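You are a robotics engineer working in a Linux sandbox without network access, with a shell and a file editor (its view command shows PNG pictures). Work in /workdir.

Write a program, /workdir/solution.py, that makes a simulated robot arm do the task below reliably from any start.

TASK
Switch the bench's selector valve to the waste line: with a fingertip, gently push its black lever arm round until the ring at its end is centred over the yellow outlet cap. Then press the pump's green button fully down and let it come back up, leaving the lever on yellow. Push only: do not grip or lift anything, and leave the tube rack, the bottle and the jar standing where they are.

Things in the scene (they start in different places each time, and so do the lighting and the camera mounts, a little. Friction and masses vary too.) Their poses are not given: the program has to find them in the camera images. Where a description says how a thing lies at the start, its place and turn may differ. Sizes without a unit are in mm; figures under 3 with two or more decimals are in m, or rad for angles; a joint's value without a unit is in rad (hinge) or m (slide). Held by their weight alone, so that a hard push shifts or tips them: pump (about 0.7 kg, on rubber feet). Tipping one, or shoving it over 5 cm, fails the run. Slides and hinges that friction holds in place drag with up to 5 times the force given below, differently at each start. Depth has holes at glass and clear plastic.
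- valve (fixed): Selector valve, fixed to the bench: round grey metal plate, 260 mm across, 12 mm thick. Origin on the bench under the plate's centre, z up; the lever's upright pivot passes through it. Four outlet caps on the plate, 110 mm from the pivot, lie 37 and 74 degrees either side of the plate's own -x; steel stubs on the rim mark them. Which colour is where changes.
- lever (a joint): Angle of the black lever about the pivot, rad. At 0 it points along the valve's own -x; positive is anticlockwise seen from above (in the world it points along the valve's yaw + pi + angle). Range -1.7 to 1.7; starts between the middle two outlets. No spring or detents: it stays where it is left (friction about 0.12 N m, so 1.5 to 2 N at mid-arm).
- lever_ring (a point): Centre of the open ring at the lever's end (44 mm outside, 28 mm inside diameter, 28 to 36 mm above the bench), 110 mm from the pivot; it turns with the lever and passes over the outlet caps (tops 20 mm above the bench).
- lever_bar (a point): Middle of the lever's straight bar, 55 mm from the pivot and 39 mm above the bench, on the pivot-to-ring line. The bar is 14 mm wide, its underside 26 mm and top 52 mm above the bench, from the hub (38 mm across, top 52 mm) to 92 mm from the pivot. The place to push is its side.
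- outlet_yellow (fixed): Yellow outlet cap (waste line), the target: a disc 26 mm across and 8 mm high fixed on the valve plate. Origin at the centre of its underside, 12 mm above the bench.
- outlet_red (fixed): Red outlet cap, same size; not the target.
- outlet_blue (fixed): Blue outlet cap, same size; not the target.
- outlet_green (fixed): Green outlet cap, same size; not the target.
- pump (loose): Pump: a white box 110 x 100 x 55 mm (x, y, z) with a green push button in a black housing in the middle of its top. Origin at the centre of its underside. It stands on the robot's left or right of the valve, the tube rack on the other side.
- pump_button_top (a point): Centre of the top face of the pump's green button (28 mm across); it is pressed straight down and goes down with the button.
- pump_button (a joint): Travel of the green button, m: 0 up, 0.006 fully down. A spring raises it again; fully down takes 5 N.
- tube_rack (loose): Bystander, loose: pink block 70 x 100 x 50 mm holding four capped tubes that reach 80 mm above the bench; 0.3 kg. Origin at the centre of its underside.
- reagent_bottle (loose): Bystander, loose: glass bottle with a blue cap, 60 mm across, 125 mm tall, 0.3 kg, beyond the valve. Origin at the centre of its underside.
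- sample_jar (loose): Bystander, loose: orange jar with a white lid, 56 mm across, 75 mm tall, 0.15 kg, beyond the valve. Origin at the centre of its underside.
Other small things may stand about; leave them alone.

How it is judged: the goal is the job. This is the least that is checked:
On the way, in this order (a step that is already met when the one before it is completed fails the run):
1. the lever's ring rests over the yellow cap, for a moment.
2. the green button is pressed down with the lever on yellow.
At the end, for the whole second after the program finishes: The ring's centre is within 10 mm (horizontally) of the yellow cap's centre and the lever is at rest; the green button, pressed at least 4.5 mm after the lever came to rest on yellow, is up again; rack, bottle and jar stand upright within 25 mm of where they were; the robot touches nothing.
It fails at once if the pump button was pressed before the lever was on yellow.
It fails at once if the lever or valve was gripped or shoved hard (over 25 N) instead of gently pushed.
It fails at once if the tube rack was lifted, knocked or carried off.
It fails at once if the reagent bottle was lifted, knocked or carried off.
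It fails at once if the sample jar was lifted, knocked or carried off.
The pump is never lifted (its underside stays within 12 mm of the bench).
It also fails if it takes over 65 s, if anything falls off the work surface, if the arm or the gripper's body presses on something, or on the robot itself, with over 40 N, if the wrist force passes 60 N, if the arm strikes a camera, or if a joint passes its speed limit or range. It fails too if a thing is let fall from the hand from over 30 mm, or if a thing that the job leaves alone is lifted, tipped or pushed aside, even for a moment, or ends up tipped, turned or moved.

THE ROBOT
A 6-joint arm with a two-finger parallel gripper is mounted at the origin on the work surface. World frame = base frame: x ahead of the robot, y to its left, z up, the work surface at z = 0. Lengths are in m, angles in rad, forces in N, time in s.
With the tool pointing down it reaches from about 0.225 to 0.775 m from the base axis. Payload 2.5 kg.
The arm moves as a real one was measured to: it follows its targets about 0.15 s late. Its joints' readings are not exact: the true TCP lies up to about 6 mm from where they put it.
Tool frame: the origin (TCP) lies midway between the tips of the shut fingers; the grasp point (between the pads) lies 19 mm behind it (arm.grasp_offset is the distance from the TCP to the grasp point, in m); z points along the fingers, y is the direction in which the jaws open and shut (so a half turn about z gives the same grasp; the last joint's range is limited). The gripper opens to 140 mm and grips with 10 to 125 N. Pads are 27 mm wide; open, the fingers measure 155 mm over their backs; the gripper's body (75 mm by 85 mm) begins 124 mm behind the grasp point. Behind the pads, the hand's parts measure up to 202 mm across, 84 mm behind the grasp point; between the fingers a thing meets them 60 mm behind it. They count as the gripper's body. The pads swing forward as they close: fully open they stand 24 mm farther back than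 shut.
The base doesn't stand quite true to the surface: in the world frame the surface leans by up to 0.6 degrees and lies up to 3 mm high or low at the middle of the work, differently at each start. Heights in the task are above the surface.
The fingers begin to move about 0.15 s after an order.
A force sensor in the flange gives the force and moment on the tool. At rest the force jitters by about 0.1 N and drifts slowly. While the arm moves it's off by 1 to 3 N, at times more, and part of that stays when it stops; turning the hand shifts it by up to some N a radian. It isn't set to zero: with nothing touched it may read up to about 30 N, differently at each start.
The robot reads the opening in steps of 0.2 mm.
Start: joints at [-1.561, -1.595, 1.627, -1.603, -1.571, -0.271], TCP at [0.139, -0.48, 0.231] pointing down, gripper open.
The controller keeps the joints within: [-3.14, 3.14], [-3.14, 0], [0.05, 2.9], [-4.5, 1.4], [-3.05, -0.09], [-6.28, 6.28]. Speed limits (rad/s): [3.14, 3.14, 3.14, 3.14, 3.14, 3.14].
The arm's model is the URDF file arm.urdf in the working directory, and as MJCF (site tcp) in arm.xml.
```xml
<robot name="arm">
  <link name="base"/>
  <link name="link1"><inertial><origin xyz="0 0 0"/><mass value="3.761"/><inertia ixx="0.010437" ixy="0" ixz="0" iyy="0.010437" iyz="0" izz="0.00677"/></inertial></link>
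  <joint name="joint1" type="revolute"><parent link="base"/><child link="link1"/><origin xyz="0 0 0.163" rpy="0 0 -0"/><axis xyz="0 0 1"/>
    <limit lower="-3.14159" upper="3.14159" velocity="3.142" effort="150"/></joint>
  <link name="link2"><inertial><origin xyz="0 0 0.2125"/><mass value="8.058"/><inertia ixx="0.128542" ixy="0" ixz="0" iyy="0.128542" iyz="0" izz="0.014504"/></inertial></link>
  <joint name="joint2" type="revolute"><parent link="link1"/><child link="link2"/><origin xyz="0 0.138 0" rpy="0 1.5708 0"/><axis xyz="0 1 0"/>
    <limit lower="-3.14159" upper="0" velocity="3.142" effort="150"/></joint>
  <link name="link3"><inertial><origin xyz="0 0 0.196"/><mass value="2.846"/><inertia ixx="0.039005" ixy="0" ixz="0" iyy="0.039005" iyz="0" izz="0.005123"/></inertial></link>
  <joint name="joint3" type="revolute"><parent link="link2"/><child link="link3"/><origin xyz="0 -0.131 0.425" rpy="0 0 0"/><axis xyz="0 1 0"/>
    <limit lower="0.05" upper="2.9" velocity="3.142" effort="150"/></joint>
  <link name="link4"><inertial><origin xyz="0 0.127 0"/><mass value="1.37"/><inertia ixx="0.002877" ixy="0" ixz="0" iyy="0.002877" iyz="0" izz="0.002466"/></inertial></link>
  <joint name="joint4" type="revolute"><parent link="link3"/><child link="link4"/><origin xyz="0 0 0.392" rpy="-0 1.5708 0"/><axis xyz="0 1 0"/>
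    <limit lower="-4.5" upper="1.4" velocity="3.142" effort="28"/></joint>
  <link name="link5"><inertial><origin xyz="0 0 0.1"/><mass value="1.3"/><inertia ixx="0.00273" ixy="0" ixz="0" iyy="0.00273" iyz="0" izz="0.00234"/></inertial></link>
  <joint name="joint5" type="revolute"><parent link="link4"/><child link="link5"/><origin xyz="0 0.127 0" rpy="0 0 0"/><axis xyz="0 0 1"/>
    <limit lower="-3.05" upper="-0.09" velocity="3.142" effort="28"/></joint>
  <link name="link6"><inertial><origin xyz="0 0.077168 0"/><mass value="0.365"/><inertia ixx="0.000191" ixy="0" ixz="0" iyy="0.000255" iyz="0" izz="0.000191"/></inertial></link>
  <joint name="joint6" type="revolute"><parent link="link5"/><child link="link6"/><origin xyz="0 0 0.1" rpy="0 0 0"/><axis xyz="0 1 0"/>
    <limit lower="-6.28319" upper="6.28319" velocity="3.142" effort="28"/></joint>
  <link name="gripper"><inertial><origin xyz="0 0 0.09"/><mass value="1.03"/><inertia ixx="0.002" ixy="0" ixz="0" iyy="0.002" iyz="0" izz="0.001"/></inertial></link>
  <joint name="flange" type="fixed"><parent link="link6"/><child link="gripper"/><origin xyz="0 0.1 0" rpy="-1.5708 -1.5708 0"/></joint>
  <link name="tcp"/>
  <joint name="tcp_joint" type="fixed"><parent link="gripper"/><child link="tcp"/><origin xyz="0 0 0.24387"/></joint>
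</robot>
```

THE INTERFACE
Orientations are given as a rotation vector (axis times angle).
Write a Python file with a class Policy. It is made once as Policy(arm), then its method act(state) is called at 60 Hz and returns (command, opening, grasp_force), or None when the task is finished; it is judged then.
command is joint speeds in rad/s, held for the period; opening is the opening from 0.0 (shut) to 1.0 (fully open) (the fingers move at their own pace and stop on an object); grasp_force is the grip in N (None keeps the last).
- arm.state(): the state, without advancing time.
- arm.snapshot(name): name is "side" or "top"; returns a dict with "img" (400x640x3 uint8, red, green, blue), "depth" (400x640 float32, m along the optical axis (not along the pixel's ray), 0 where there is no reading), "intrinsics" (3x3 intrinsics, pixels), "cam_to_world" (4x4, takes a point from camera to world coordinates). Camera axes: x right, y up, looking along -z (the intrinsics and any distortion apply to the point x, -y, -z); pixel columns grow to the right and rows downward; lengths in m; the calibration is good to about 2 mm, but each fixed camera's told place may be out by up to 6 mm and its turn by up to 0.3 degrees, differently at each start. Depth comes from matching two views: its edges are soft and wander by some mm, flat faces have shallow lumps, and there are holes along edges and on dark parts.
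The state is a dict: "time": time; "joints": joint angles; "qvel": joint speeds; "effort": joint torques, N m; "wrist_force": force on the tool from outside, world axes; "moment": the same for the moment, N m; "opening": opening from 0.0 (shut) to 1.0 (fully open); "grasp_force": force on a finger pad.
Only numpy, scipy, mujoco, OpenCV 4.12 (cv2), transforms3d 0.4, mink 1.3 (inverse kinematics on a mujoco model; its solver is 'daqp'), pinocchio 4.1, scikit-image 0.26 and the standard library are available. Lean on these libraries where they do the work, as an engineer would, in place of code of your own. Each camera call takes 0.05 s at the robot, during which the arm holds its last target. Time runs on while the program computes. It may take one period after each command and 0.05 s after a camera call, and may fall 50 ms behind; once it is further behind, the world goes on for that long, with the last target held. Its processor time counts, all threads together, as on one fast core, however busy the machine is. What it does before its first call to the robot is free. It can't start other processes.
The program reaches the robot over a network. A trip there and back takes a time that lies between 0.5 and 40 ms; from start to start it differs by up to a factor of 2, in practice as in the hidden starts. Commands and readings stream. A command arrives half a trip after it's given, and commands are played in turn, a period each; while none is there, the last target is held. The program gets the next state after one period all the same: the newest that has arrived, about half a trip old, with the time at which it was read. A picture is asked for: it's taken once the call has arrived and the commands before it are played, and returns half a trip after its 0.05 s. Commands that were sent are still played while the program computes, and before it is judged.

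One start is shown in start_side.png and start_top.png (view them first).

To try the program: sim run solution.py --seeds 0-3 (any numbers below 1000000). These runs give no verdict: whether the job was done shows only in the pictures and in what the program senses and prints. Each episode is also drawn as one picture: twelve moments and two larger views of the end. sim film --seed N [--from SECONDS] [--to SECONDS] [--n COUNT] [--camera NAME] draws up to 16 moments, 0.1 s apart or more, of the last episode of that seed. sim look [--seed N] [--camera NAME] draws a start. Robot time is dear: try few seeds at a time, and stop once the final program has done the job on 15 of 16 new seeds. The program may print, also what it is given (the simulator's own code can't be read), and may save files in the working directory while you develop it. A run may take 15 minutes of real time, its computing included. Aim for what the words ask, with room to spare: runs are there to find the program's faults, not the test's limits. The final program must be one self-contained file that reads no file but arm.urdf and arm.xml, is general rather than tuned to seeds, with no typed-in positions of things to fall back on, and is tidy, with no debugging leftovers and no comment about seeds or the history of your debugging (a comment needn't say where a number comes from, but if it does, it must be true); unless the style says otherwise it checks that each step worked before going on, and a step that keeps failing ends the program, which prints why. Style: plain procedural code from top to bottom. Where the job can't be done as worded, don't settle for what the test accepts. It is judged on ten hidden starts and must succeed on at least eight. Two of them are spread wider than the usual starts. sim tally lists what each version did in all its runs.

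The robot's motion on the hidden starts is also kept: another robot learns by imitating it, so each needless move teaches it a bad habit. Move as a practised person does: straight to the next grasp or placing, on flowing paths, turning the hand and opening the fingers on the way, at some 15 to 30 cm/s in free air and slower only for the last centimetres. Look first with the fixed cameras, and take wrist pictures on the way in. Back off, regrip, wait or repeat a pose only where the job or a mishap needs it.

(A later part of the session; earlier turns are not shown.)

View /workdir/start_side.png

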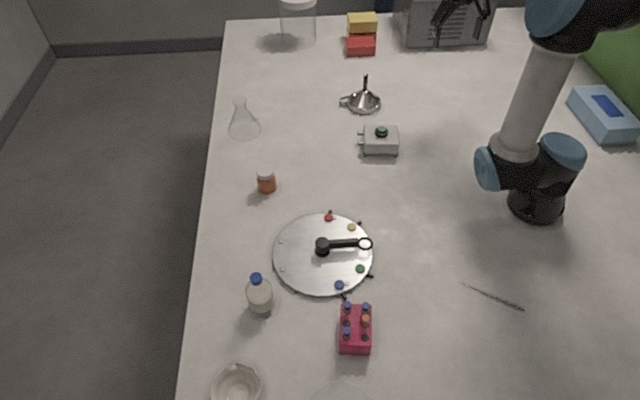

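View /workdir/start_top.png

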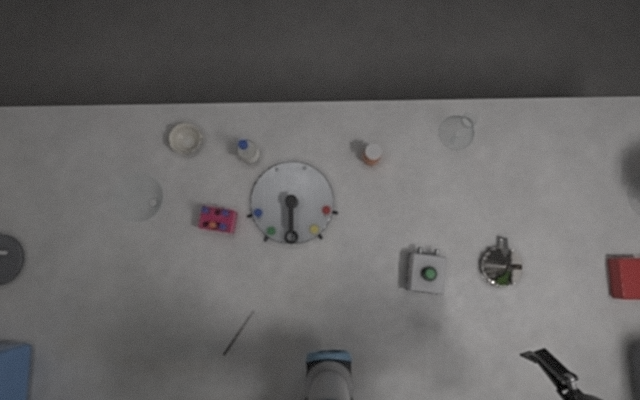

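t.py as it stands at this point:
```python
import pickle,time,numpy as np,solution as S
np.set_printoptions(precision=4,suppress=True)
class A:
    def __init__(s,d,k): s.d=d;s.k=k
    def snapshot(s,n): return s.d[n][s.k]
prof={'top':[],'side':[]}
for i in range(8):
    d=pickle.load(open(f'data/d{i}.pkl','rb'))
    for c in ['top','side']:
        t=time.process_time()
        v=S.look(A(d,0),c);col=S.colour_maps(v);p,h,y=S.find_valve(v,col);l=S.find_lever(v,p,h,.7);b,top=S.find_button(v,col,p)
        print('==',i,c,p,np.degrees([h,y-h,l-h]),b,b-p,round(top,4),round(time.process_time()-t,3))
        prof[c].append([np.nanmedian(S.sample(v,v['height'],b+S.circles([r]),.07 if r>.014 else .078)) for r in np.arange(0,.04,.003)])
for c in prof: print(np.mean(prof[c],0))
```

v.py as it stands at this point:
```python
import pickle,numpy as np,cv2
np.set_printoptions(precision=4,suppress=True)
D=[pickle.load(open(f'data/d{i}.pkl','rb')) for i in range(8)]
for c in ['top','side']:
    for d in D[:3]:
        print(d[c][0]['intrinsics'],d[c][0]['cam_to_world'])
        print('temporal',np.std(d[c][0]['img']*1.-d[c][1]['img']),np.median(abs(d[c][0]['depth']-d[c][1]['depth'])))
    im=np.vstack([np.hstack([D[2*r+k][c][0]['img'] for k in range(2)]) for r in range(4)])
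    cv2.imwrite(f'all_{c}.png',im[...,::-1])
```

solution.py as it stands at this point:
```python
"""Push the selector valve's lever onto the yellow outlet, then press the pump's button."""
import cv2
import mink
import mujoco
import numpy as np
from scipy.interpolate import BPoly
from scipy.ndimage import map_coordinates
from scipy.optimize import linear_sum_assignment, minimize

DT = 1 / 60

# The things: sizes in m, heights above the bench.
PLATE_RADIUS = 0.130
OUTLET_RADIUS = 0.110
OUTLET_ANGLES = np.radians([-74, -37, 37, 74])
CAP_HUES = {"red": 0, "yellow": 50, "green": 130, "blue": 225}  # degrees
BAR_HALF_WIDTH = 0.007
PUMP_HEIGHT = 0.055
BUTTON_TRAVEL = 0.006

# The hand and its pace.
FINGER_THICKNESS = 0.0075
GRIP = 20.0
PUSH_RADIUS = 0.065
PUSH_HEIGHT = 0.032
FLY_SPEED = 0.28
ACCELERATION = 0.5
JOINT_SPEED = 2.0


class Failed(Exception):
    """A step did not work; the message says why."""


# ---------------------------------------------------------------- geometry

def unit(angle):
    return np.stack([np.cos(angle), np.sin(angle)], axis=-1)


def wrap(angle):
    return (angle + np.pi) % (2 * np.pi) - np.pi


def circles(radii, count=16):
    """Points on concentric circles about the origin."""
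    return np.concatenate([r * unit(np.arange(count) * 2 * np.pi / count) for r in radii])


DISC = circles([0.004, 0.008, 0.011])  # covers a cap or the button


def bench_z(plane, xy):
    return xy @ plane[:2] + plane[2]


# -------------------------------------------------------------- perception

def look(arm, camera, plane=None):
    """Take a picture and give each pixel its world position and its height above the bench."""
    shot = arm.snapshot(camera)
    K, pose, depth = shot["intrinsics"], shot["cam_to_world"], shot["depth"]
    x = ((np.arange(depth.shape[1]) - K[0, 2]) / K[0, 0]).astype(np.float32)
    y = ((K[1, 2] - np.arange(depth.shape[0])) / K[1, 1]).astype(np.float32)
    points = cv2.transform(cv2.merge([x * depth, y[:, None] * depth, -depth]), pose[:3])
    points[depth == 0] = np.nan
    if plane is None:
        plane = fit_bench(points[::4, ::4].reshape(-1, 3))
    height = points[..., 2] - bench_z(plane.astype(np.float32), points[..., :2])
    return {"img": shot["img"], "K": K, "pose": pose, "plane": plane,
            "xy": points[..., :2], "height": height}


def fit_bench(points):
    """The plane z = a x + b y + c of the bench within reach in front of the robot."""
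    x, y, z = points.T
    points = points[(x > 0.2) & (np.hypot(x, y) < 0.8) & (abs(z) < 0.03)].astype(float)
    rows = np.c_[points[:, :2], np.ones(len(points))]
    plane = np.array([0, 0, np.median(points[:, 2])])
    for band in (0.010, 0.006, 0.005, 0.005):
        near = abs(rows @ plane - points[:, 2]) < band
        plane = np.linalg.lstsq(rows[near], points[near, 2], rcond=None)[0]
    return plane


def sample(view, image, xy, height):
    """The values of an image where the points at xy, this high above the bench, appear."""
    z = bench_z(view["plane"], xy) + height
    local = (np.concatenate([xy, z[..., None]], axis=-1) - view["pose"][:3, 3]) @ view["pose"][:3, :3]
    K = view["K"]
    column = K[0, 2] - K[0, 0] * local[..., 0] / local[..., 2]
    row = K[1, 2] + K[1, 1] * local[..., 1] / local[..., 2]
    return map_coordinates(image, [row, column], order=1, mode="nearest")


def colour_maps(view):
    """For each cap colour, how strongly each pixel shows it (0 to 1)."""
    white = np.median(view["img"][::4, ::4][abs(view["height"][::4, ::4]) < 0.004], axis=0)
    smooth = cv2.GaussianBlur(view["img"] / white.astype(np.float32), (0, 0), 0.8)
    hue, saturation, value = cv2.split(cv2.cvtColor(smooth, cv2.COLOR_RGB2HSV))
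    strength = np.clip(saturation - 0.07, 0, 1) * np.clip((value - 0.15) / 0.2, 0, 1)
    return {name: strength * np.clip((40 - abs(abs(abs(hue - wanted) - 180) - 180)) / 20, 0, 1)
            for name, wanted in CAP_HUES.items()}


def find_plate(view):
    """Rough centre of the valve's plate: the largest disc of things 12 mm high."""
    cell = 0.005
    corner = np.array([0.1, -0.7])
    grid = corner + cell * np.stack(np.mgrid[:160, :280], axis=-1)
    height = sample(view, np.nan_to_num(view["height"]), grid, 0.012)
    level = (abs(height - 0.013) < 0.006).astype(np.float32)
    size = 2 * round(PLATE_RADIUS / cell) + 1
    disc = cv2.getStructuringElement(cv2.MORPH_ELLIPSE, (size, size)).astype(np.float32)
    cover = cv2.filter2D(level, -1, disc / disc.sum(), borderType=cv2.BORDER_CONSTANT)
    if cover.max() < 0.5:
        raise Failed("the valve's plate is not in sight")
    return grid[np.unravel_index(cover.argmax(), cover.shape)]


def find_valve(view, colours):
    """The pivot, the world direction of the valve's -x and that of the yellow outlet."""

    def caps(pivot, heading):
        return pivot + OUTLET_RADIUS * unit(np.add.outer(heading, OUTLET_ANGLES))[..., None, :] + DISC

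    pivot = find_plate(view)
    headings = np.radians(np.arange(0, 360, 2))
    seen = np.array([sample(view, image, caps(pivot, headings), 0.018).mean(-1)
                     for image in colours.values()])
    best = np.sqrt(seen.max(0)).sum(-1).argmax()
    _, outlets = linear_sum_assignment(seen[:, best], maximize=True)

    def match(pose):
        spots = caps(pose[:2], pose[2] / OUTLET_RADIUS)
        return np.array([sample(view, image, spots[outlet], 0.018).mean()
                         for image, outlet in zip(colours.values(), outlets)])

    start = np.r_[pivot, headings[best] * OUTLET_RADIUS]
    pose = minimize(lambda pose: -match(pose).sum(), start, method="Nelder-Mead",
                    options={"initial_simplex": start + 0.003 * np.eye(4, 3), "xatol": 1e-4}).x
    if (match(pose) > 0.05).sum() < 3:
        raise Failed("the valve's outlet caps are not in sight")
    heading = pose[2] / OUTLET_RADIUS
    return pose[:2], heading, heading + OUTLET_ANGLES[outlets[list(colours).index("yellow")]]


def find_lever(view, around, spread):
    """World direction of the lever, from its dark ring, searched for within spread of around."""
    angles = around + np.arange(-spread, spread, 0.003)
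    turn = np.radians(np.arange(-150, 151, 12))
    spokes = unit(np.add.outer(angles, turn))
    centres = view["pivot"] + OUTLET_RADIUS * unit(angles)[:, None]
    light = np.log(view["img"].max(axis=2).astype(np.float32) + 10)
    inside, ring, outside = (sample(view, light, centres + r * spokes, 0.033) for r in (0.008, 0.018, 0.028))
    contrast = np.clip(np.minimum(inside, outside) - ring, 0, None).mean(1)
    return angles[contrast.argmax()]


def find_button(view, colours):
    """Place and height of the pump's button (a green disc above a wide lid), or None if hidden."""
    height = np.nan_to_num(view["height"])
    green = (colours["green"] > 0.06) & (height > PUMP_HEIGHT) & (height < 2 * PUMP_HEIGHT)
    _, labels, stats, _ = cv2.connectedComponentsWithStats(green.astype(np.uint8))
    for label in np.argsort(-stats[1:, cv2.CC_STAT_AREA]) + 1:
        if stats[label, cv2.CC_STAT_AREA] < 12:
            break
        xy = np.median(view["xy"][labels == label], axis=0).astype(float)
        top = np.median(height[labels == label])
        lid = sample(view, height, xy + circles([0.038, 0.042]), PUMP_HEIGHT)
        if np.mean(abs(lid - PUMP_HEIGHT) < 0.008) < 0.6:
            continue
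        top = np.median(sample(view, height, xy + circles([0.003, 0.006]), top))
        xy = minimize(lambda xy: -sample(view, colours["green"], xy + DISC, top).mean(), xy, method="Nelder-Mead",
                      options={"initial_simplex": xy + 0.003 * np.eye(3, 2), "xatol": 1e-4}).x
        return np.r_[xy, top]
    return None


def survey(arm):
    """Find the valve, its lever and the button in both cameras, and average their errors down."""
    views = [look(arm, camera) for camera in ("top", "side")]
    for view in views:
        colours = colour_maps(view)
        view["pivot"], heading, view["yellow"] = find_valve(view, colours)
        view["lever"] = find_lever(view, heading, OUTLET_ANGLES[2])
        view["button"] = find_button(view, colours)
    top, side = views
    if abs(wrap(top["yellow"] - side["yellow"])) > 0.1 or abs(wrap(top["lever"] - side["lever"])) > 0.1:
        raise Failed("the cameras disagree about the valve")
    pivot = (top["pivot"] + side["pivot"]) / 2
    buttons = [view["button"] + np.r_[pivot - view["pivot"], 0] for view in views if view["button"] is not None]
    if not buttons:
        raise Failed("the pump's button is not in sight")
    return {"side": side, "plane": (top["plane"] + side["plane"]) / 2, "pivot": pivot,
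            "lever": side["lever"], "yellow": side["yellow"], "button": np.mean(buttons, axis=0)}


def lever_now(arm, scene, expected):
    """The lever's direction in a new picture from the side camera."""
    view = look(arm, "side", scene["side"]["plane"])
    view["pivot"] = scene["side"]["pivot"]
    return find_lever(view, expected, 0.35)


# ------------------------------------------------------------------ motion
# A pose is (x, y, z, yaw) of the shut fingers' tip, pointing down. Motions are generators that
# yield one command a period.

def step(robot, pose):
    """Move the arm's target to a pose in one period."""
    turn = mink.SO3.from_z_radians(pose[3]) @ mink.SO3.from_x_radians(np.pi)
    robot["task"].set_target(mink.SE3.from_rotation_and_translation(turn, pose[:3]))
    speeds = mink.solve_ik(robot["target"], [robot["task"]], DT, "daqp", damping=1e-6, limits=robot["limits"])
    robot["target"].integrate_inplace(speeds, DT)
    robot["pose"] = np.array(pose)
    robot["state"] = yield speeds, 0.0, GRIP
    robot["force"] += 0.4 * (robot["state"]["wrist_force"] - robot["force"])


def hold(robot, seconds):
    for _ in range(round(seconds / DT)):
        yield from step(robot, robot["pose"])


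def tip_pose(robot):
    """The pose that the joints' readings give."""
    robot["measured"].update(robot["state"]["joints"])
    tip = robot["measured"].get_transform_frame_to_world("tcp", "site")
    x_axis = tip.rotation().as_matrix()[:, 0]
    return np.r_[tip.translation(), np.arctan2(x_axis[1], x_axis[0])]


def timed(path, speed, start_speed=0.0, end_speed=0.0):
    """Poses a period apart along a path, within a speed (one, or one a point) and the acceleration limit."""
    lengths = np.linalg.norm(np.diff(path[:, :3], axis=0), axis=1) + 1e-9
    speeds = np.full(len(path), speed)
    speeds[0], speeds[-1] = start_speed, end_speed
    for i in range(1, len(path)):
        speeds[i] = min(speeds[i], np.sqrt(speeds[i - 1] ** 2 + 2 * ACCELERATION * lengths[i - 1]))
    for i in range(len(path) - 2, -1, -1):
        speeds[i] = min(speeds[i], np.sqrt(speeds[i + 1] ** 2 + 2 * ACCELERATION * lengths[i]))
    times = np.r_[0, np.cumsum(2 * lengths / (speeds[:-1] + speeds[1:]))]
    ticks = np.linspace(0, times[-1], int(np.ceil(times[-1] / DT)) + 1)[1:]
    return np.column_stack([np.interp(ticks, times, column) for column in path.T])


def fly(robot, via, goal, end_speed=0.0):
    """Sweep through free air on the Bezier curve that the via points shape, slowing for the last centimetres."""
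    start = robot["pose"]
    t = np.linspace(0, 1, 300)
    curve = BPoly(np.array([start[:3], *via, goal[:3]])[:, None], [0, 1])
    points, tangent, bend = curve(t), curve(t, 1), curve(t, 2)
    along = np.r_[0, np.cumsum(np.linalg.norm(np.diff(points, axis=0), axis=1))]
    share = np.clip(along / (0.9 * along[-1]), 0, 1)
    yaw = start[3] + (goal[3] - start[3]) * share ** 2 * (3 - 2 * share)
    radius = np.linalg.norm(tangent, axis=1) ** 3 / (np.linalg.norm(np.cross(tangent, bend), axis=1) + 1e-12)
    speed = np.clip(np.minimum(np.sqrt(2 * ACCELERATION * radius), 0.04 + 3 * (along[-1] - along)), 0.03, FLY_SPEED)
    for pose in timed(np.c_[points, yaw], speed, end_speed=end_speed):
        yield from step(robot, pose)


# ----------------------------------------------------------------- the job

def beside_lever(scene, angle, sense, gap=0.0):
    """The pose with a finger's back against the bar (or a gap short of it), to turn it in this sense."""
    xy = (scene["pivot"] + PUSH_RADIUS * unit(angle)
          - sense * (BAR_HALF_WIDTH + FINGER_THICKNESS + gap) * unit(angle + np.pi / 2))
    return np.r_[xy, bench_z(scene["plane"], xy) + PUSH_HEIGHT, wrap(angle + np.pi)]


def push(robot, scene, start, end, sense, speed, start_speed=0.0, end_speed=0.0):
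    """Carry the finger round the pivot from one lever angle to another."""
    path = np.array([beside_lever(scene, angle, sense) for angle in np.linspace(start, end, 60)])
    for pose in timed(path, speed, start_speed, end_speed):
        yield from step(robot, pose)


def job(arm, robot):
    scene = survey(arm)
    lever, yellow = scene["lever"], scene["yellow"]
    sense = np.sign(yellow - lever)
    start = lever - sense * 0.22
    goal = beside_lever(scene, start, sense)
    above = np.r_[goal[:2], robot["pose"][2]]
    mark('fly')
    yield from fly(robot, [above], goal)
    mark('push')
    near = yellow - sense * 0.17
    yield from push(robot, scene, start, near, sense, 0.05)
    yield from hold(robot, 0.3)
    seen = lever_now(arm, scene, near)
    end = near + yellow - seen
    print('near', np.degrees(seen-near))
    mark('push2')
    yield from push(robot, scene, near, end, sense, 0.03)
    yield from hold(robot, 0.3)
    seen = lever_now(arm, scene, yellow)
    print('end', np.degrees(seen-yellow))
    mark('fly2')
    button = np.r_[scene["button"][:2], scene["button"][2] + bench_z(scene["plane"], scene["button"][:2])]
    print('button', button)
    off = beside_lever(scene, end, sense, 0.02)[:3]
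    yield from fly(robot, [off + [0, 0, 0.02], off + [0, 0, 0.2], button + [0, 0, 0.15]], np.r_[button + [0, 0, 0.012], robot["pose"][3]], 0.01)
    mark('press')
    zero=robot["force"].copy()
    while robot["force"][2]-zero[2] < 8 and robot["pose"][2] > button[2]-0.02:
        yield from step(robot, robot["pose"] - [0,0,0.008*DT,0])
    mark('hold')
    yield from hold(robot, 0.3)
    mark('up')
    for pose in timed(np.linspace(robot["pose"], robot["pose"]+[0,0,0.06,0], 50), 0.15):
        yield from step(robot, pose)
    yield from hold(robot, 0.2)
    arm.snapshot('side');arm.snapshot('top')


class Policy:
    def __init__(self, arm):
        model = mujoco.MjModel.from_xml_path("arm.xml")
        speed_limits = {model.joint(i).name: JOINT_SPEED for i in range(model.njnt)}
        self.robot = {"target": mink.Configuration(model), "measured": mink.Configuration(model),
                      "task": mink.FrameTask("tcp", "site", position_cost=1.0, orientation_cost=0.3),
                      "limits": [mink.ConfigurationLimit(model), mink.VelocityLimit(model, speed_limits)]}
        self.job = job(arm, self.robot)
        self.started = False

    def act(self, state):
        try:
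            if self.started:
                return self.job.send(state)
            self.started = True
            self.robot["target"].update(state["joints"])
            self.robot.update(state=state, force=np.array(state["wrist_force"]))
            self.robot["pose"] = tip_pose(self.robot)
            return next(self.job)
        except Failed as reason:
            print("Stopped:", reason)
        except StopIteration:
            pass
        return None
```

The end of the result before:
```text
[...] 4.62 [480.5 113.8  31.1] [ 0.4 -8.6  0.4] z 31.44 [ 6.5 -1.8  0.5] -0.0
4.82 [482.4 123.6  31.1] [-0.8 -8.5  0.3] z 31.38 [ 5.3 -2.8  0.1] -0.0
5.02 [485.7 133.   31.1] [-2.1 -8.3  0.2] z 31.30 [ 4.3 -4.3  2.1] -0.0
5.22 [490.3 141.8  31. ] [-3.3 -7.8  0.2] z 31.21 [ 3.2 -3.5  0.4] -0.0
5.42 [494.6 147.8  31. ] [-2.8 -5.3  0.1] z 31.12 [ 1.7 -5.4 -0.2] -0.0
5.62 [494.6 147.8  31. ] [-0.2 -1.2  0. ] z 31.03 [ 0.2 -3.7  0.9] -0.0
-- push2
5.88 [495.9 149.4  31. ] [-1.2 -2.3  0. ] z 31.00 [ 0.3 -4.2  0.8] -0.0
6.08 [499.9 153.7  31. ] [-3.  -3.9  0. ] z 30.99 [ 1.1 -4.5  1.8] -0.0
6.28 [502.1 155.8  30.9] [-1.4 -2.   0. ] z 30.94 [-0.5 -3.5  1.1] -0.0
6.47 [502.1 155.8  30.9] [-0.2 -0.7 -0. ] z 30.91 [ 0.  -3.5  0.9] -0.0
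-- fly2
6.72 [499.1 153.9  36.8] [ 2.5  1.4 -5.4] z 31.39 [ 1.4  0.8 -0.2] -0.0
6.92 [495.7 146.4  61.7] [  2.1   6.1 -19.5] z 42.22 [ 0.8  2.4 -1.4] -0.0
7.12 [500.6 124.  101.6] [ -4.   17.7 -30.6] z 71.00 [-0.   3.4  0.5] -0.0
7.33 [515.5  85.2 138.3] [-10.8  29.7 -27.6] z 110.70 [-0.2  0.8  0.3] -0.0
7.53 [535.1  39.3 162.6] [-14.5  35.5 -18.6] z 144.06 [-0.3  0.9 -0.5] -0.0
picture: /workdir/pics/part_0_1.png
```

```bash
cd /workdir; cat > solution.py <<'E'
"""Push the selector valve's lever onto the yellow outlet, then press the pump's button.

The fixed cameras place the valve and the button. The shut fingers push the lever round; a picture
taken during the push shows how far the hand really is from where its joints put it, and the rest
of the push and the press allow for that. The lever is checked by sight, the press by feel.
"""
import cv2
import mink
import mujoco
import numpy as np
from scipy.interpolate import BPoly
from scipy.ndimage import map_coordinates
from scipy.optimize import linear_sum_assignment, minimize

DT = 1 / 60
UP = np.array([0.0, 0.0, 1.0])

# The things. Lengths are in m, angles in rad, heights above the bench.
PLATE_RADIUS = 0.130
PLATE_HEIGHT = 0.012
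OUTLET_RADIUS = 0.110
OUTLET_ANGLES = np.radians([-74, -37, 37, 74])
CAP_HEIGHT = 0.018                # middle of what a camera sees of a cap
CAP_HUES = {"red": 0, "yellow": 50, "green": 133, "blue": 225}  # degrees
RING_HEIGHT = 0.033
BAR_HALF_WIDTH = 0.007
PUMP_HEIGHT = 0.055

# The push.
FINGER_HALF_WIDTH = 0.0135
FINGER_THICKNESS = 0.0075
PUSH_RADIUS = 0.072               # where the finger meets the bar
PUSH_HEIGHT = 0.035
TOE = 0.2                         # turn of the hand that keeps the finger's outer edge leading
RUN_UP = 0.33                     # the finger comes down this far round from the bar
LOOK_AHEAD = 0.2                  # the picture is taken this far short of yellow
HIDDEN_FROM = np.radians(130)     # this far anticlockwise of the side camera, the hand hides the ring
RING_TOLERANCE = 0.005
CLEAR_HEIGHT = 0.14

# Speeds (m/s; joints rad/s) and forces (N).
FLY_SPEED = 0.28
PUSH_SPEED = 0.06
PRESS_SPEEDS = (0.018, 0.007)     # before and after meeting the button
ACCELERATION = 0.5
JOINT_SPEED = 2.0
GRIP_FORCE = 20.0
PRESS_FORCE = 8.0
FORCE_LIMIT = 22.0

TRIES = 4


class Failed(Exception):
    """A step did not work; the message says why."""


# ---------------------------------------------------------------- geometry

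def unit(angle):
    return np.stack([np.cos(angle), np.sin(angle)], axis=-1)


def direction(vector):
    return np.arctan2(vector[1], vector[0])


def wrap(angle):
    return (angle + np.pi) % (2 * np.pi) - np.pi


def circles(*radii):
    """Points on concentric circles about the origin."""
    return np.concatenate([radius * unit(np.arange(16) * np.pi / 8) for radius in radii])


def bench_z(plane, xy):
    return xy @ plane[:2] + plane[2]


def climb(score, start):
    """The maximum of a score near a starting point given in m."""
    simplex = start + 0.003 * np.eye(len(start) + 1, len(start))
    return minimize(lambda x: -score(x), start, method="Nelder-Mead",
                    options={"initial_simplex": simplex, "xatol": 1e-4}).x


# -------------------------------------------------------------- perception

def look(arm, camera, plane=None):
    """Take a picture and give each pixel its world position and its height above the bench."""
    shot = arm.snapshot(camera)
    K, pose, depth = shot["intrinsics"], shot["cam_to_world"], shot["depth"]
    x = ((np.arange(depth.shape[1]) - K[0, 2]) / K[0, 0]).astype(np.float32)
    y = ((K[1, 2] - np.arange(depth.shape[0])) / K[1, 1]).astype(np.float32)
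    points = cv2.transform(cv2.merge([x * depth, y[:, None] * depth, -depth]), pose[:3])
    points[depth == 0] = np.nan
    if plane is None:
        plane = fit_bench(points[::4, ::4].reshape(-1, 3))
    height = np.nan_to_num(points[..., 2] - bench_z(plane.astype(np.float32), points[..., :2]), nan=-1)
    return {"img": shot["img"], "K": K, "pose": pose, "plane": plane, "xy": points[..., :2], "height": height}


def fit_bench(points):
    """The plane z = a x + b y + c of the bench in front of the robot."""
    x, y, z = points.T
    points = points[(x > 0.2) & (np.hypot(x, y) < 0.8) & (abs(z) < 0.03)].astype(float)
    rows = np.c_[points[:, :2], np.ones(len(points))]
    plane = np.array([0, 0, np.median(points[:, 2])])
    for band in (0.010, 0.006, 0.005, 0.005):
        near = abs(rows @ plane - points[:, 2]) < band
        plane = np.linalg.lstsq(rows[near], points[near, 2], rcond=None)[0]
    return plane


def sample(view, image, xy, height):
    """The values of an image where the points at xy, this high above the bench, appear."""
    z = bench_z(view["plane"], xy) + height
    local = (np.concatenate([xy, z[..., None]], axis=-1) - view["pose"][:3, 3]) @ view["pose"][:3, :3]
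    K = view["K"]
    column = K[0, 2] - K[0, 0] * local[..., 0] / local[..., 2]
    row = K[1, 2] + K[1, 1] * local[..., 1] / local[..., 2]
    return map_coordinates(image, [row, column], order=1, mode="nearest")


def colour_maps(view):
    """For each cap colour, how strongly each pixel shows it, taking the bench as white."""
    white = np.median(view["img"][::4, ::4][abs(view["height"][::4, ::4]) < 0.004], axis=0)
    smooth = cv2.GaussianBlur(view["img"] / white.astype(np.float32), (0, 0), 0.8)
    hue, saturation, value = cv2.split(cv2.cvtColor(smooth, cv2.COLOR_RGB2HSV))
    strength = np.clip(saturation - 0.07, 0, 1) * np.clip((value - 0.15) / 0.2, 0, 1)
    maps = {}
    for name, wanted in CAP_HUES.items():
        hue_error = 180 - abs(abs(hue - wanted) - 180)
        maps[name] = strength * np.clip((40 - hue_error) / 20, 0, 1)
    return maps


def find_plate(view):
    """Rough centre of the valve: where a plate-sized disc is best filled at the plate's height."""
    cell = 0.005
    grid = np.stack(np.mgrid[0.1:0.9:cell, -0.7:0.7:cell], axis=-1)
    level = abs(sample(view, view["height"], grid, PLATE_HEIGHT) - PLATE_HEIGHT) < 0.006
    size = 2 * round(PLATE_RADIUS / cell) + 1
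    disc = cv2.getStructuringElement(cv2.MORPH_ELLIPSE, (size, size)).astype(np.float32)
    cover = cv2.filter2D(level.astype(np.float32), -1, disc / disc.sum(), borderType=cv2.BORDER_CONSTANT)
    if cover.max() < 0.5:
        raise Failed("the valve's plate is not in sight")
    return grid[np.unravel_index(cover.argmax(), cover.shape)]


def find_valve(view, colours):
    """Fit the four caps. Gives the pivot and the directions of the valve's -x and of the yellow cap."""
    face = circles(0.004, 0.008, 0.011)

    def caps(pivot, heading):
        return pivot + OUTLET_RADIUS * unit(np.add.outer(heading, OUTLET_ANGLES))[..., None, :] + face

    pivot = find_plate(view)
    headings = np.radians(np.arange(0, 360, 2))
    seen = np.array([sample(view, image, caps(pivot, headings), CAP_HEIGHT).mean(-1) for image in colours.values()])
    best = np.sqrt(seen.max(0)).sum(-1).argmax()
    outlets = dict(zip(colours, linear_sum_assignment(seen[:, best], maximize=True)[1]))

    def matches(fit):
        spots = caps(fit[:2], fit[2] / OUTLET_RADIUS)
        return np.array([sample(view, colours[name], spots[i], CAP_HEIGHT).mean() for name, i in outlets.items()])

    fit = climb(lambda fit: matches(fit).sum(), np.r_[pivot, headings[best] * OUTLET_RADIUS])
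    if (matches(fit) > 0.05).sum() < 3:
        raise Failed("the valve's outlet caps are not in sight")
    heading = fit[2] / OUTLET_RADIUS
    return fit[:2], heading, heading + OUTLET_ANGLES[outlets["yellow"]]


def find_lever(view, pivot, around, spread):
    """Direction of the lever, from its dark ring within spread of a direction; None if it is not seen."""
    angles = around + np.arange(-spread, spread, 0.003)
    spokes = unit(np.add.outer(angles, np.radians(np.arange(-150, 151, 12))))
    centres = pivot + OUTLET_RADIUS * unit(angles)[:, None]
    light = np.log(cv2.cvtColor(view["img"], cv2.COLOR_RGB2HSV)[..., 2].astype(np.float32) + 10)
    inside, ring, outside = (sample(view, light, centres + radius * spokes, RING_HEIGHT)
                             for radius in (0.008, 0.018, 0.028))
    contrast = np.clip(np.minimum(inside, outside) - ring, 0, None).mean(1)
    return angles[contrast.argmax()] if contrast.max() > 0.08 else None


def find_button(view, colours):
    """Place and height of the pump's button, a green disc above a wide lid; None if it is not seen."""
    height = view["height"]
    green = (colours["green"] > 0.06) & (height > PUMP_HEIGHT) & (height < 2 * PUMP_HEIGHT)
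    _, labels, stats, _ = cv2.connectedComponentsWithStats(green.astype(np.uint8))
    face = circles(0.004, 0.008, 0.011)
    for label in np.argsort(-stats[1:, cv2.CC_STAT_AREA]) + 1:
        blob = labels == label
        if blob.sum() < 12:
            break
        xy, middle = np.median(view["xy"][blob], axis=0).astype(float), np.median(height[blob])
        lid = sample(view, height, xy + circles(0.038, 0.042), PUMP_HEIGHT)
        if np.mean(abs(lid - PUMP_HEIGHT) < 0.008) > 0.6:
            xy = climb(lambda xy: sample(view, colours["green"], xy + face, middle).mean(), xy)
            return np.r_[xy, np.percentile(height[blob], 80)]
    return None


def find_finger(view, expected):
    """The level direction across the camera's sight, and how far along it the fingers are from a place."""
    across = unit(direction(expected - view["pose"][:2, 3]) + np.pi / 2)
    points = view["xy"][(view["height"] > 0.06) & (view["height"] < 0.085)] - expected
    points = points[np.linalg.norm(points, axis=1) < 0.045]
    if len(points) < 15:
        return None
    return across, np.percentile(points @ across, [5, 95]).mean()


def survey(arm):
    """Find the valve, its lever and the button in both cameras, and average their mounting errors."""
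    top, side = views = [look(arm, "top"), look(arm, "side")]
    for view in views:
        colours = colour_maps(view)
        view["pivot"], heading, view["yellow"] = find_valve(view, colours)
        view["lever"] = find_lever(view, view["pivot"], heading, OUTLET_ANGLES[2])
        view["button"] = find_button(view, colours)
    if abs(wrap(top["yellow"] - side["yellow"])) > 0.1:
        raise Failed("the cameras disagree about the yellow cap")
    pivot = (top["pivot"] + side["pivot"]) / 2
    turns = [view["lever"] - view["yellow"] for view in views if view["lever"] is not None]
    buttons = [view["button"] + np.r_[pivot - view["pivot"], 0] for view in views if view["button"] is not None]
    if not turns:
        raise Failed("the lever is not in sight")
    if not buttons:
        raise Failed("the pump's button is not in sight")
    return {"side": side, "plane": (top["plane"] + side["plane"]) / 2, "pivot": pivot, "yellow": side["yellow"],
            "lever": side["yellow"] + np.mean(turns), "button": np.mean(buttons, axis=0)}


def hand_offset(clues):
    """Least-squares level offset of the real hand, from clues (direction, distance along it, spread)."""
    clues = [(axis, 0.0, 0.005) for axis in np.eye(2)] + clues
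    return np.linalg.lstsq([axis / spread for axis, _, spread in clues],
                           [distance / spread for _, distance, spread in clues], rcond=None)[0]


# ------------------------------------------------------------------ motion
# A pose is (x, y, z, yaw) of the tip of the shut fingers, pointing down.
# Motions are generators: each period they yield a command and are sent the new state.

def tip_pose(robot, state):
    """The pose that the joints' readings give."""
    robot["measured"].update(state["joints"])
    tip = robot["measured"].get_transform_frame_to_world("tcp", "site")
    return np.r_[tip.translation(), direction(tip.rotation().as_matrix()[:, 0])]


def feel(robot, state):
    """Note the tip's pose and the smoothed force, in axes that turn with the hand as the sensor's bias does."""
    robot["tip"] = tip_pose(robot, state)
    force = mink.SO3.from_z_radians(-robot["tip"][3]).apply(np.asarray(state["wrist_force"]))
    robot["force"] = 0.4 * force + 0.6 * robot.get("force", force)


def step(robot, pose):
    """Move the arm's target to a pose in one period."""
    turn = mink.SO3.from_z_radians(pose[3]) @ mink.SO3.from_x_radians(np.pi)
    robot["task"].set_target(mink.SE3.from_rotation_and_translation(turn, pose[:3]))
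    speeds = mink.solve_ik(robot["target"], [robot["task"]], DT, "daqp", damping=1e-6, limits=robot["limits"])
    robot["target"].integrate_inplace(speeds, DT)
    robot["pose"] = pose
    state = yield speeds, 0.0, GRIP_FORCE
    feel(robot, state)


def hold(robot, seconds):
    for _ in range(round(seconds / DT)):
        yield from step(robot, robot["pose"])


def follow(robot, path, speed, start_speed, end_speed, easy_speed):
    """Follow a path of poses within a speed (one, or one for each pose), easing off towards its end."""
    lengths = np.linalg.norm(np.diff(path[:, :3], axis=0), axis=1) + 1e-9
    remaining = np.r_[np.cumsum(lengths[::-1])[::-1], 0]
    speeds = np.minimum(speed, easy_speed + 3 * remaining)
    speeds[0], speeds[-1] = start_speed, end_speed
    for i, length in enumerate(lengths):
        speeds[i + 1] = min(speeds[i + 1], np.sqrt(speeds[i] ** 2 + 2 * ACCELERATION * length))
    for i, length in reversed(list(enumerate(lengths))):
        speeds[i] = min(speeds[i], np.sqrt(speeds[i + 1] ** 2 + 2 * ACCELERATION * length))
    times = np.r_[0, np.cumsum(2 * lengths / (speeds[:-1] + speeds[1:]))]
    for time in np.linspace(0, times[-1], int(np.ceil(times[-1] / DT)) + 1)[1:]:
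        yield from step(robot, np.array([np.interp(time, times, column) for column in path.T]))
        if np.linalg.norm(robot["force"] - robot["unloaded"]) > FORCE_LIMIT:
            raise Failed("the hand met too much resistance")


def fly(robot, via, goal, yaw, start_speed=0.0, end_speed=0.0):
    """Sweep through free air to a point, on the Bezier curve that the via points shape, turning on the way."""
    start = robot["pose"]
    curve = BPoly(np.array([start[:3], *via, goal])[:, None], [0, 1])
    points, tangent, bend = (curve(np.linspace(0, 1, 200), order) for order in range(3))
    along = np.r_[0, np.cumsum(np.linalg.norm(np.diff(points, axis=0), axis=1))]
    share = np.minimum(along / (0.9 * along[-1]), 1)
    yaws = start[3] + wrap(yaw - start[3]) * share ** 2 * (3 - 2 * share)
    radius = np.linalg.norm(tangent, axis=1) ** 3 / (np.linalg.norm(np.cross(tangent, bend), axis=1) + 1e-12)
    speed = np.clip(np.sqrt(2 * ACCELERATION * radius), 0.03, FLY_SPEED)
    yield from follow(robot, np.c_[points, yaws], speed, start_speed, end_speed, max(end_speed, 0.04))


def beside_lever(scene, angle, sense):
    """The pose with the finger's outer edge against a lever at this angle, to turn it in this sense."""
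    edge = scene["pivot"] + PUSH_RADIUS * unit(angle) - sense * BAR_HALF_WIDTH * unit(angle + np.pi / 2)
    turn = angle + sense * TOE
    xy = edge - FINGER_HALF_WIDTH * unit(turn) - sense * FINGER_THICKNESS * unit(turn + np.pi / 2)
    return np.r_[xy, bench_z(scene["plane"], xy) + PUSH_HEIGHT, turn - np.pi]


def push(robot, scene, start, end, sense, start_speed=0.0, end_speed=0.0):
    """Carry the finger round the pivot from one lever angle to another."""
    path = np.array([beside_lever(scene, angle, sense) for angle in np.linspace(start, end, 40)])
    yield from follow(robot, path, PUSH_SPEED, start_speed, end_speed, 0.015)


# ----------------------------------------------------------------- the job

def aim(clues, angle):
    """The lever angle to steer for so that the real finger brings the lever to this one."""
    return angle - hand_offset(clues) @ unit(angle + np.pi / 2) / PUSH_RADIUS


def lever_clue(steered, seen, spread):
    """What it says about the hand's offset that the lever is seen off the angle steered for."""
    return unit(seen + np.pi / 2), PUSH_RADIUS * np.sin(seen - steered), spread


def watch_push(arm, robot, scene, sense, ring_in_sight):
    """Clues to the hand's offset from one picture of the fingers pushing the lever."""
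    side = scene["side"]
    view = look(arm, "side", side["plane"])
    tip = tip_pose(robot, arm.state())
    steered = tip[3] + np.pi - sense * TOE
    finger = find_finger(view, tip[:2] + side["pivot"] - scene["pivot"])
    lever = find_lever(view, side["pivot"], steered, 0.3) if ring_in_sight else None
    clues = []
    if finger is not None:
        clues.append((*finger, 0.002))
    if lever is not None:
        clues.append(lever_clue(steered, lever, 0.0005))
    return clues


def switch_valve(arm, robot, scene, clues):
    """Push the lever onto yellow. Ends with the hand rising clear of the valve, at PASSING_SPEED."""
    side, lever, yellow = scene["side"], scene["lever"], scene["yellow"]
    hidden_from = direction(side["pose"][:2, 3] - side["pivot"]) + HIDDEN_FROM
    for _ in range(TRIES):
        # Come down beside the bar, on the side away from yellow.
        sense = np.sign(yellow - lever)
        angle = aim(clues, lever) - sense * RUN_UP
        down = beside_lever(scene, angle, sense)
        yield from fly(robot, [np.r_[down[:2], robot["pose"][2]]], down[:3], down[3])
        robot["unloaded"] = robot["force"]

        # Push, easing off for a picture short of yellow, or sooner if the hand would hide the ring.
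        speed = 0.0
        if sense * (yellow - lever) > 1.5 * LOOK_AHEAD:
            check = yellow - sense * LOOK_AHEAD
            if sense > 0 and lever + LOOK_AHEAD / 2 < hidden_from:
                check = min(check, hidden_from)
            speed = 0.015
            yield from push(robot, scene, angle, check, sense, end_speed=speed)
            clues += watch_push(arm, robot, scene, sense, sense < 0 or check <= hidden_from)
            angle = check
        end = aim(clues, yellow)
        yield from push(robot, scene, angle, end, sense, start_speed=speed)
        yield from hold(robot, 0.15)

        # Draw off the bar and rise, looking at the ring on the way.
        off = robot["pose"][:3] - np.r_[0.012 * sense * unit(end + np.pi / 2), 0]
        yield from fly(robot, [off + 0.01 * UP, off + 0.04 * UP], off + (CLEAR_HEIGHT - PUSH_HEIGHT) * UP,
                       robot["pose"][3], end_speed=PASSING_SPEED)
        lever = find_lever(look(arm, "side", side["plane"]), side["pivot"], yellow, 0.6)
        if lever is None:
            raise Failed("the lever's ring is not to be seen near the yellow cap")
        clues.append(lever_clue(end, lever, 0.0003))
        if abs(lever - yellow) * OUTLET_RADIUS < RING_TOLERANCE:
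            return
    raise Failed(f"the ring is still {abs(lever - yellow) * OUTLET_RADIUS * 1000:.0f} mm off the yellow cap")


def press_button(robot, top):
    """From just above the button, press until it stops and lift off. Says whether it gave like a button."""
    robot["unloaded"] = robot["force"]
    force, touch = 0.0, robot["tip"][2]
    while force < PRESS_FORCE and robot["pose"][2] > top[2] - 0.02:
        speed = np.interp(force, [1.0, 2.5], PRESS_SPEEDS)
        yield from step(robot, robot["pose"] - [0, 0, speed * DT, 0])
        force = robot["force"][2] - robot["unloaded"][2]
        if force < 1.5:
            touch = robot["tip"][2]
    yield from hold(robot, 0.1)
    stroke = touch - robot["tip"][2]
    return force >= PRESS_FORCE and stroke > 0.003


def release_button(robot):
    """Lift off the button. Says whether it was felt to follow the finger up."""
    bottom, spring = robot["tip"][2], []
    for rise in 0.05 * (1 - np.cos(np.linspace(0, np.pi, 45))) / 2:
        pass


def job(arm, robot):
    pass
E
python - <<'E'
s=open('solution.py').read()
s=s[:s.index('def press_button')]+'''def press(robot):
    """Feel down onto the button until it stops. Says whether it gave way first, as a button does."""
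    robot["unloaded"] = robot["force"]
    force, touch, lowest = 0.0, robot["tip"][2], robot["pose"][2] - 3 * HOVER
    while force < PRESS_FORCE and robot["pose"][2] > lowest:
        speed = np.interp(force, [1.0, 2.5], PRESS_SPEEDS)
        yield from step(robot, robot["pose"] - [0, 0, speed * DT, 0])
        force = robot["force"][2] - robot["unloaded"][2]
        if force < 1.5:
            touch = robot["tip"][2]
    yield from hold(robot, 0.1)
    return force >= PRESS_FORCE and touch - robot["tip"][2] > BUTTON_TRAVEL / 2


def release(robot):
    """Lift off the button. Says whether it was felt to follow the finger up."""
    start, bottom, spring = robot["pose"], robot["tip"][2], 0.0
    for share in np.linspace(0, 1, round(0.7 / DT)):
        yield from step(robot, start + [0, 0, 0.06 * share ** 3 * (10 - 15 * share + 6 * share ** 2), 0])
        if robot["tip"][2] - bottom < BUTTON_TRAVEL * 2 / 3:
            spring = robot["force"][2] - robot["unloaded"][2]
    return spring > 1.0


def run_pump(arm, robot, scene, offset):
    """Press the pump's button fully and let it up, starting from the rise off the valve."""
    side, button, speed = scene["side"], scene["button"], PASSING_SPEED
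    for _ in range(TRIES):
        hover = np.r_[button[:2] - offset, bench_z(scene["plane"], button[:2]) + button[2] + HOVER]
        via = [robot["pose"][:3] + 0.05 * UP, hover + 0.1 * UP] if speed else []
        yield from fly(robot, via, hover, robot["pose"][3], speed, PRESS_SPEEDS[0])
        pressed = yield from press(robot)
        came_up = yield from release(robot)
        if pressed and came_up:
            return
        if pressed:
            raise Failed("the button was not felt to come back up")
        view = look(arm, "side", side["plane"])
        seen = find_button(view, colour_maps(view))
        if seen is not None:
            button = seen + np.r_[scene["pivot"] - side["pivot"], 0]
        speed = 0.0
    raise Failed("the button did not go down")


def job(arm, robot):
    state = arm.state()
    feel(robot, state)
    robot["target"].update(state["joints"])
    robot["pose"], robot["unloaded"] = robot["tip"], robot["force"]
    scene = survey(arm)
    clues = []
    yield from switch_valve(arm, robot, scene, clues)
    yield from run_pump(arm, robot, scene, hand_offset(clues))


class Policy:
    def __init__(self, arm):
        model = mujoco.MjModel.from_xml_path("arm.xml")
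        speed_limits = {model.joint(i).name: JOINT_SPEED for i in range(model.njnt)}
        robot = {"target": mink.Configuration(model), "measured": mink.Configuration(model),
                 "task": mink.FrameTask("tcp", "site", position_cost=1.0, orientation_cost=0.3),
                 "limits": [mink.ConfigurationLimit(model), mink.VelocityLimit(model, speed_limits)]}
        self.job = job(arm, robot)
        self.started = False

    def act(self, state):
        try:
            command = self.job.send(state if self.started else None)
        except StopIteration:
            return None
        except Failed as reason:
            print("Stopped:", reason)
            return None
        self.started = True
        return command
'''
s=s.replace("PUMP_HEIGHT = 0.055\n","PUMP_HEIGHT = 0.055\nBUTTON_TRAVEL = 0.006\n").replace("CLEAR_HEIGHT = 0.14\n","CLEAR_HEIGHT = 0.14               # above the bystanders, and out of the camera's way\nHOVER = 0.014                     # the press starts this far above the button\n").replace("# The push.","# The push and the press.").replace("PUSH_SPEED = 0.06\n","PASSING_SPEED = 0.12              # between rising off the valve and crossing to the pump\nPUSH_SPEED = 0.06\n")
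open('solution.py','w').write(s)
E
cat > tail.txt <<'E'

# ---- dev logging
import pickle, time as _t
LOG={'rows':[],'shots':[],'marks':[]}
_P=Policy; RB={}
def _wrapgen(name):
    f=globals()[name]
    def g(*a,**k):
        LOG['marks'].append((name,len(LOG['rows'])))
        r=yield from f(*a,**k)
        if r is not None: print(name,r,'z',round(RB['r']['tip'][2]*1e3,1))
        return r
    globals()[name]=g
for n in ['fly','push','press','release']: _wrapgen(n)
_job=job
def job(arm,robot):
    RB['r']=robot
    yield from _job(arm,robot)
    yield from hold(robot,.1)
    arm.snapshot('top');arm.snapshot('side')
_sv=survey
def survey(arm):
    s=_sv(arm);RB['s']=s;print('pivot',s['pivot'].round(3),'lever/yellow',np.degrees([s['lever'],s['yellow']]).round(1),'button',s['button'].round(4),'z',round(1e3*(s['button'][2]+bench_z(s['plane'],s['button'][:2])),1));return s
_lc=lever_clue
def lever_clue(a,b,c):
    print('  lever steered %.1f seen %.1f  to yellow %.1f mm'%(np.degrees(a),np.degrees(b),110*wrap(b-RB['s']['yellow'])));return _lc(a,b,c)
_ff=find_finger
def find_finger(*a):
    r=_ff(*a);print('  finger',r and round(r[1]*1e3,1));return r
_rp=run_pump
def run_pump(a,r,s,o):
    print('  offset',(o*1e3).round(1));yield from _rp(a,r,s,o)
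class _Arm:
    def __init__(s,a): s.a=a
    def state(s): return s.a.state()
    def snapshot(s,n):
        r=s.a.snapshot(n); LOG['shots'].append((n,len(LOG['rows']),r)); return r
class Policy(_P):
    def __init__(s,arm): super().__init__(_Arm(arm))
    def act(s,st):
        r=super().act(st);rb=RB['r']
        LOG['rows'].append(np.r_[st['time'],rb['pose'],st['joints'],rb['force']-rb['unloaded'],rb['tip']])
        if r is None:
            n='data/r%d.pkl'%(_t.time()*1000%1e9); pickle.dump(LOG,open(n,'wb')); print(n)
        return r
E
cat > t.py <<'E'
import pickle,time,numpy as np,solution as S
np.set_printoptions(precision=1,suppress=True)
class A:
    def __init__(s,d,k): s.d=d;s.k=k
    def snapshot(s,n): return s.d[n][s.k]
for i in range(8):
  d=pickle.load(open(f'data/d{i}.pkl','rb'))
  for k in range(2):
    o=[]
    for c in ['top','side']:
        v=S.look(A(d,k),c);col=S.colour_maps(v);p,h,y=S.find_valve(v,col);l=S.find_lever(v,p,h,.65);b=S.find_button(v,col)
        o.append(np.r_[p*1e3,np.degrees([y,l-y]),(b-np.r_[p,0])*1e3])
    print(i,o[0],o[1]-o[0])
E
python t.py && cat solution.py tail.txt > dev.py && sim run dev.py --seeds 3-6
```

```text
0 [532.6  73.3 189.4 -31.3  30.  279.   78.6] [-7.2  0.2  0.2  0.  -0.7  6.1 -1.1]
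0 [532.7  73.5 189.5 -31.3  30.  280.2  77.6] [-7.3 -0.   0.1 -0.2 -0.6  4.9 -0.3]
1 [ 544.9  110.5  119.3   73.7   97.4 -309.2   78.1] [ 3.5 -8.4 -0.2  0.3 -1.5  2.5 -3.8]
1 [ 545.   110.5  119.3   73.9   97.1 -309.1   78.4] [ 3.5 -8.3 -0.2  0.2 -1.   2.4 -3.3]
2 [601.3 -40.  106.   50.6 -94.8 298.5  75.8] [3.8 6.3 0.3 0.3 0.4 2.  0.1]
2 [601.4 -40.1 106.1  50.8 -94.8 298.6  74.9] [3.7 6.6 0.3 0.2 0.5 1.7 1.1]
3 [ 612.  -123.   228.8  -43.6  -92.6  363.4   77.5] [-0.6  5.4 -0.  -0.5  2.5  2.2  0.4]
3 [ 612.  -123.1  228.8  -43.6  -93.   363.5   77.4] [-0.6  5.2 -0.1 -0.5  2.8  1.5 -0.8]
4 [540.4  58.2 106.2  42.7 -21.6 283.2  76.9] [ 3.7 -0.2  0.2 -0.2 -2.7 -0.5 -0.4]
4 [540.3  58.3 106.2  43.1 -21.6 283.1  76.2] [ 3.7 -0.2  0.3 -0.5 -2.5 -0.3  0.6]
5 [ 565.2   29.4  230.6  -60.5   -6.5 -329.1   76. ] [ 1.2  1.5  0.2  0.   2.1  3.2 -3.7]
5 [ 565.3   29.5  230.6  -60.4   -6.8 -328.8   77.2] [ 1.3  1.3  0.2 -0.2  2.2  3.8 -4.6]
6 [ 663.1   82.5  157.7   26.2  -64.5 -250.6   76.6] [ 2.8  5.9 -0.3  0.  -0.3  2.1 -0.7]
6 [ 663.1   82.6  157.7   26.2  -64.5 -250.3   77.3] [ 2.8  5.8 -0.3  0.  -0.7  1.6 -2.2]
7 [ 552.9  122.7   94.6   78.2  -22.3 -520.2   78.5] [ 3.5  4.8  0.  -1.   1.8  1.6 -2. ]
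7 [ 552.9  122.7   94.6   78.   -23.3 -520.5   78.7] [ 3.4  4.8  0.   0.2  2.8  1.3 -2.7]
seed 3: ran (11.78 s, 0.09 s of it while the program computed)
  peaks (forces smoothed over 0.04 s; joint_speed as a share of its limit): {'wrist_N': 18.33, 'joint_speed': 0.33}
  printed:
    pivot [ 0.612 -0.12 ] lever/yellow [185.  228.9] button [0.5203 0.244  0.0778] z 75.7
      finger 1.2
      lever steered 215.8 seen 212.2  to yellow -32.1 mm
      lever steered 231.4 seen 228.0  to yellow -1.6 mm
      offset [-1.  5.]
    press True z 70.7
    release True z 124.1
    data/r217758591.pkl
seed 4: ran (11.19 s, 0.12 s of it while the program computed)
  peaks (forces smoothed over 0.04 s; joint_speed as a share of its limit): {'wrist_N': 17.39, 'joint_speed': 0.34}
  printed:
    pivot [0.542 0.058] lever/yellow [149.1 106.5] button [0.5194 0.3412 0.0767] z 75.7
      finger -1.8
      lever steered 119.5 seen 123.0  to yellow 31.7 mm
      lever steered 103.5 seen 107.0  to yellow 1.0 mm
      offset [-3.8 -2.2]
    press True z 76.2
    release True z 129.6
    data/r217760773.pkl
seed 5: ran (11.87 s, 0.1 s of it while the program computed)
  peaks (forces smoothed over 0.04 s; joint_speed as a share of its limit): {'wrist_N': 16.65, 'joint_speed': 0.34}
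  printed:
    pivot [0.566 0.03 ] lever/yellow [170.4 230.9] button [ 0.5604 -0.2968  0.0745] z 67.3
      finger -3.2
      lever steered 213.0 seen 207.7  to yellow -44.5 mm
      lever steered 235.5 seen 231.6  to yellow 1.3 mm
      offset [-0.9  6.9]
    press True z 70.0
    release True z 123.4
    data/r217759854.pkl
seed 6: ran (11.32 s, 0.11 s of it while the program computed)
  peaks (forces smoothed over 0.04 s; joint_speed as a share of its limit): {'wrist_N': 16.86, 'joint_speed': 0.32}
  printed:
    pivot [0.665 0.085] lever/yellow [183.5 157.4] button [ 0.5995 -0.1635  0.076 ] z 78.1
      finger -4.5
      lever steered 170.3 seen 168.5  to yellow 21.4 mm
      lever steered 158.4 seen 156.5  to yellow -1.6 mm
      offset [-1.8  3.1]
    press True z 75.5
    release True z 129.0
    data/r217760537.pkl
seed 3 drawn, picture: /workdir/pics/film_15_3.png
seed 4 drawn, picture: /workdir/pics/film_15_4.png
seed 5 drawn, picture: /workdir/pics/film_15_5.png
seed 6 drawn, picture: /workdir/pics/film_15_6.png
4 run
```

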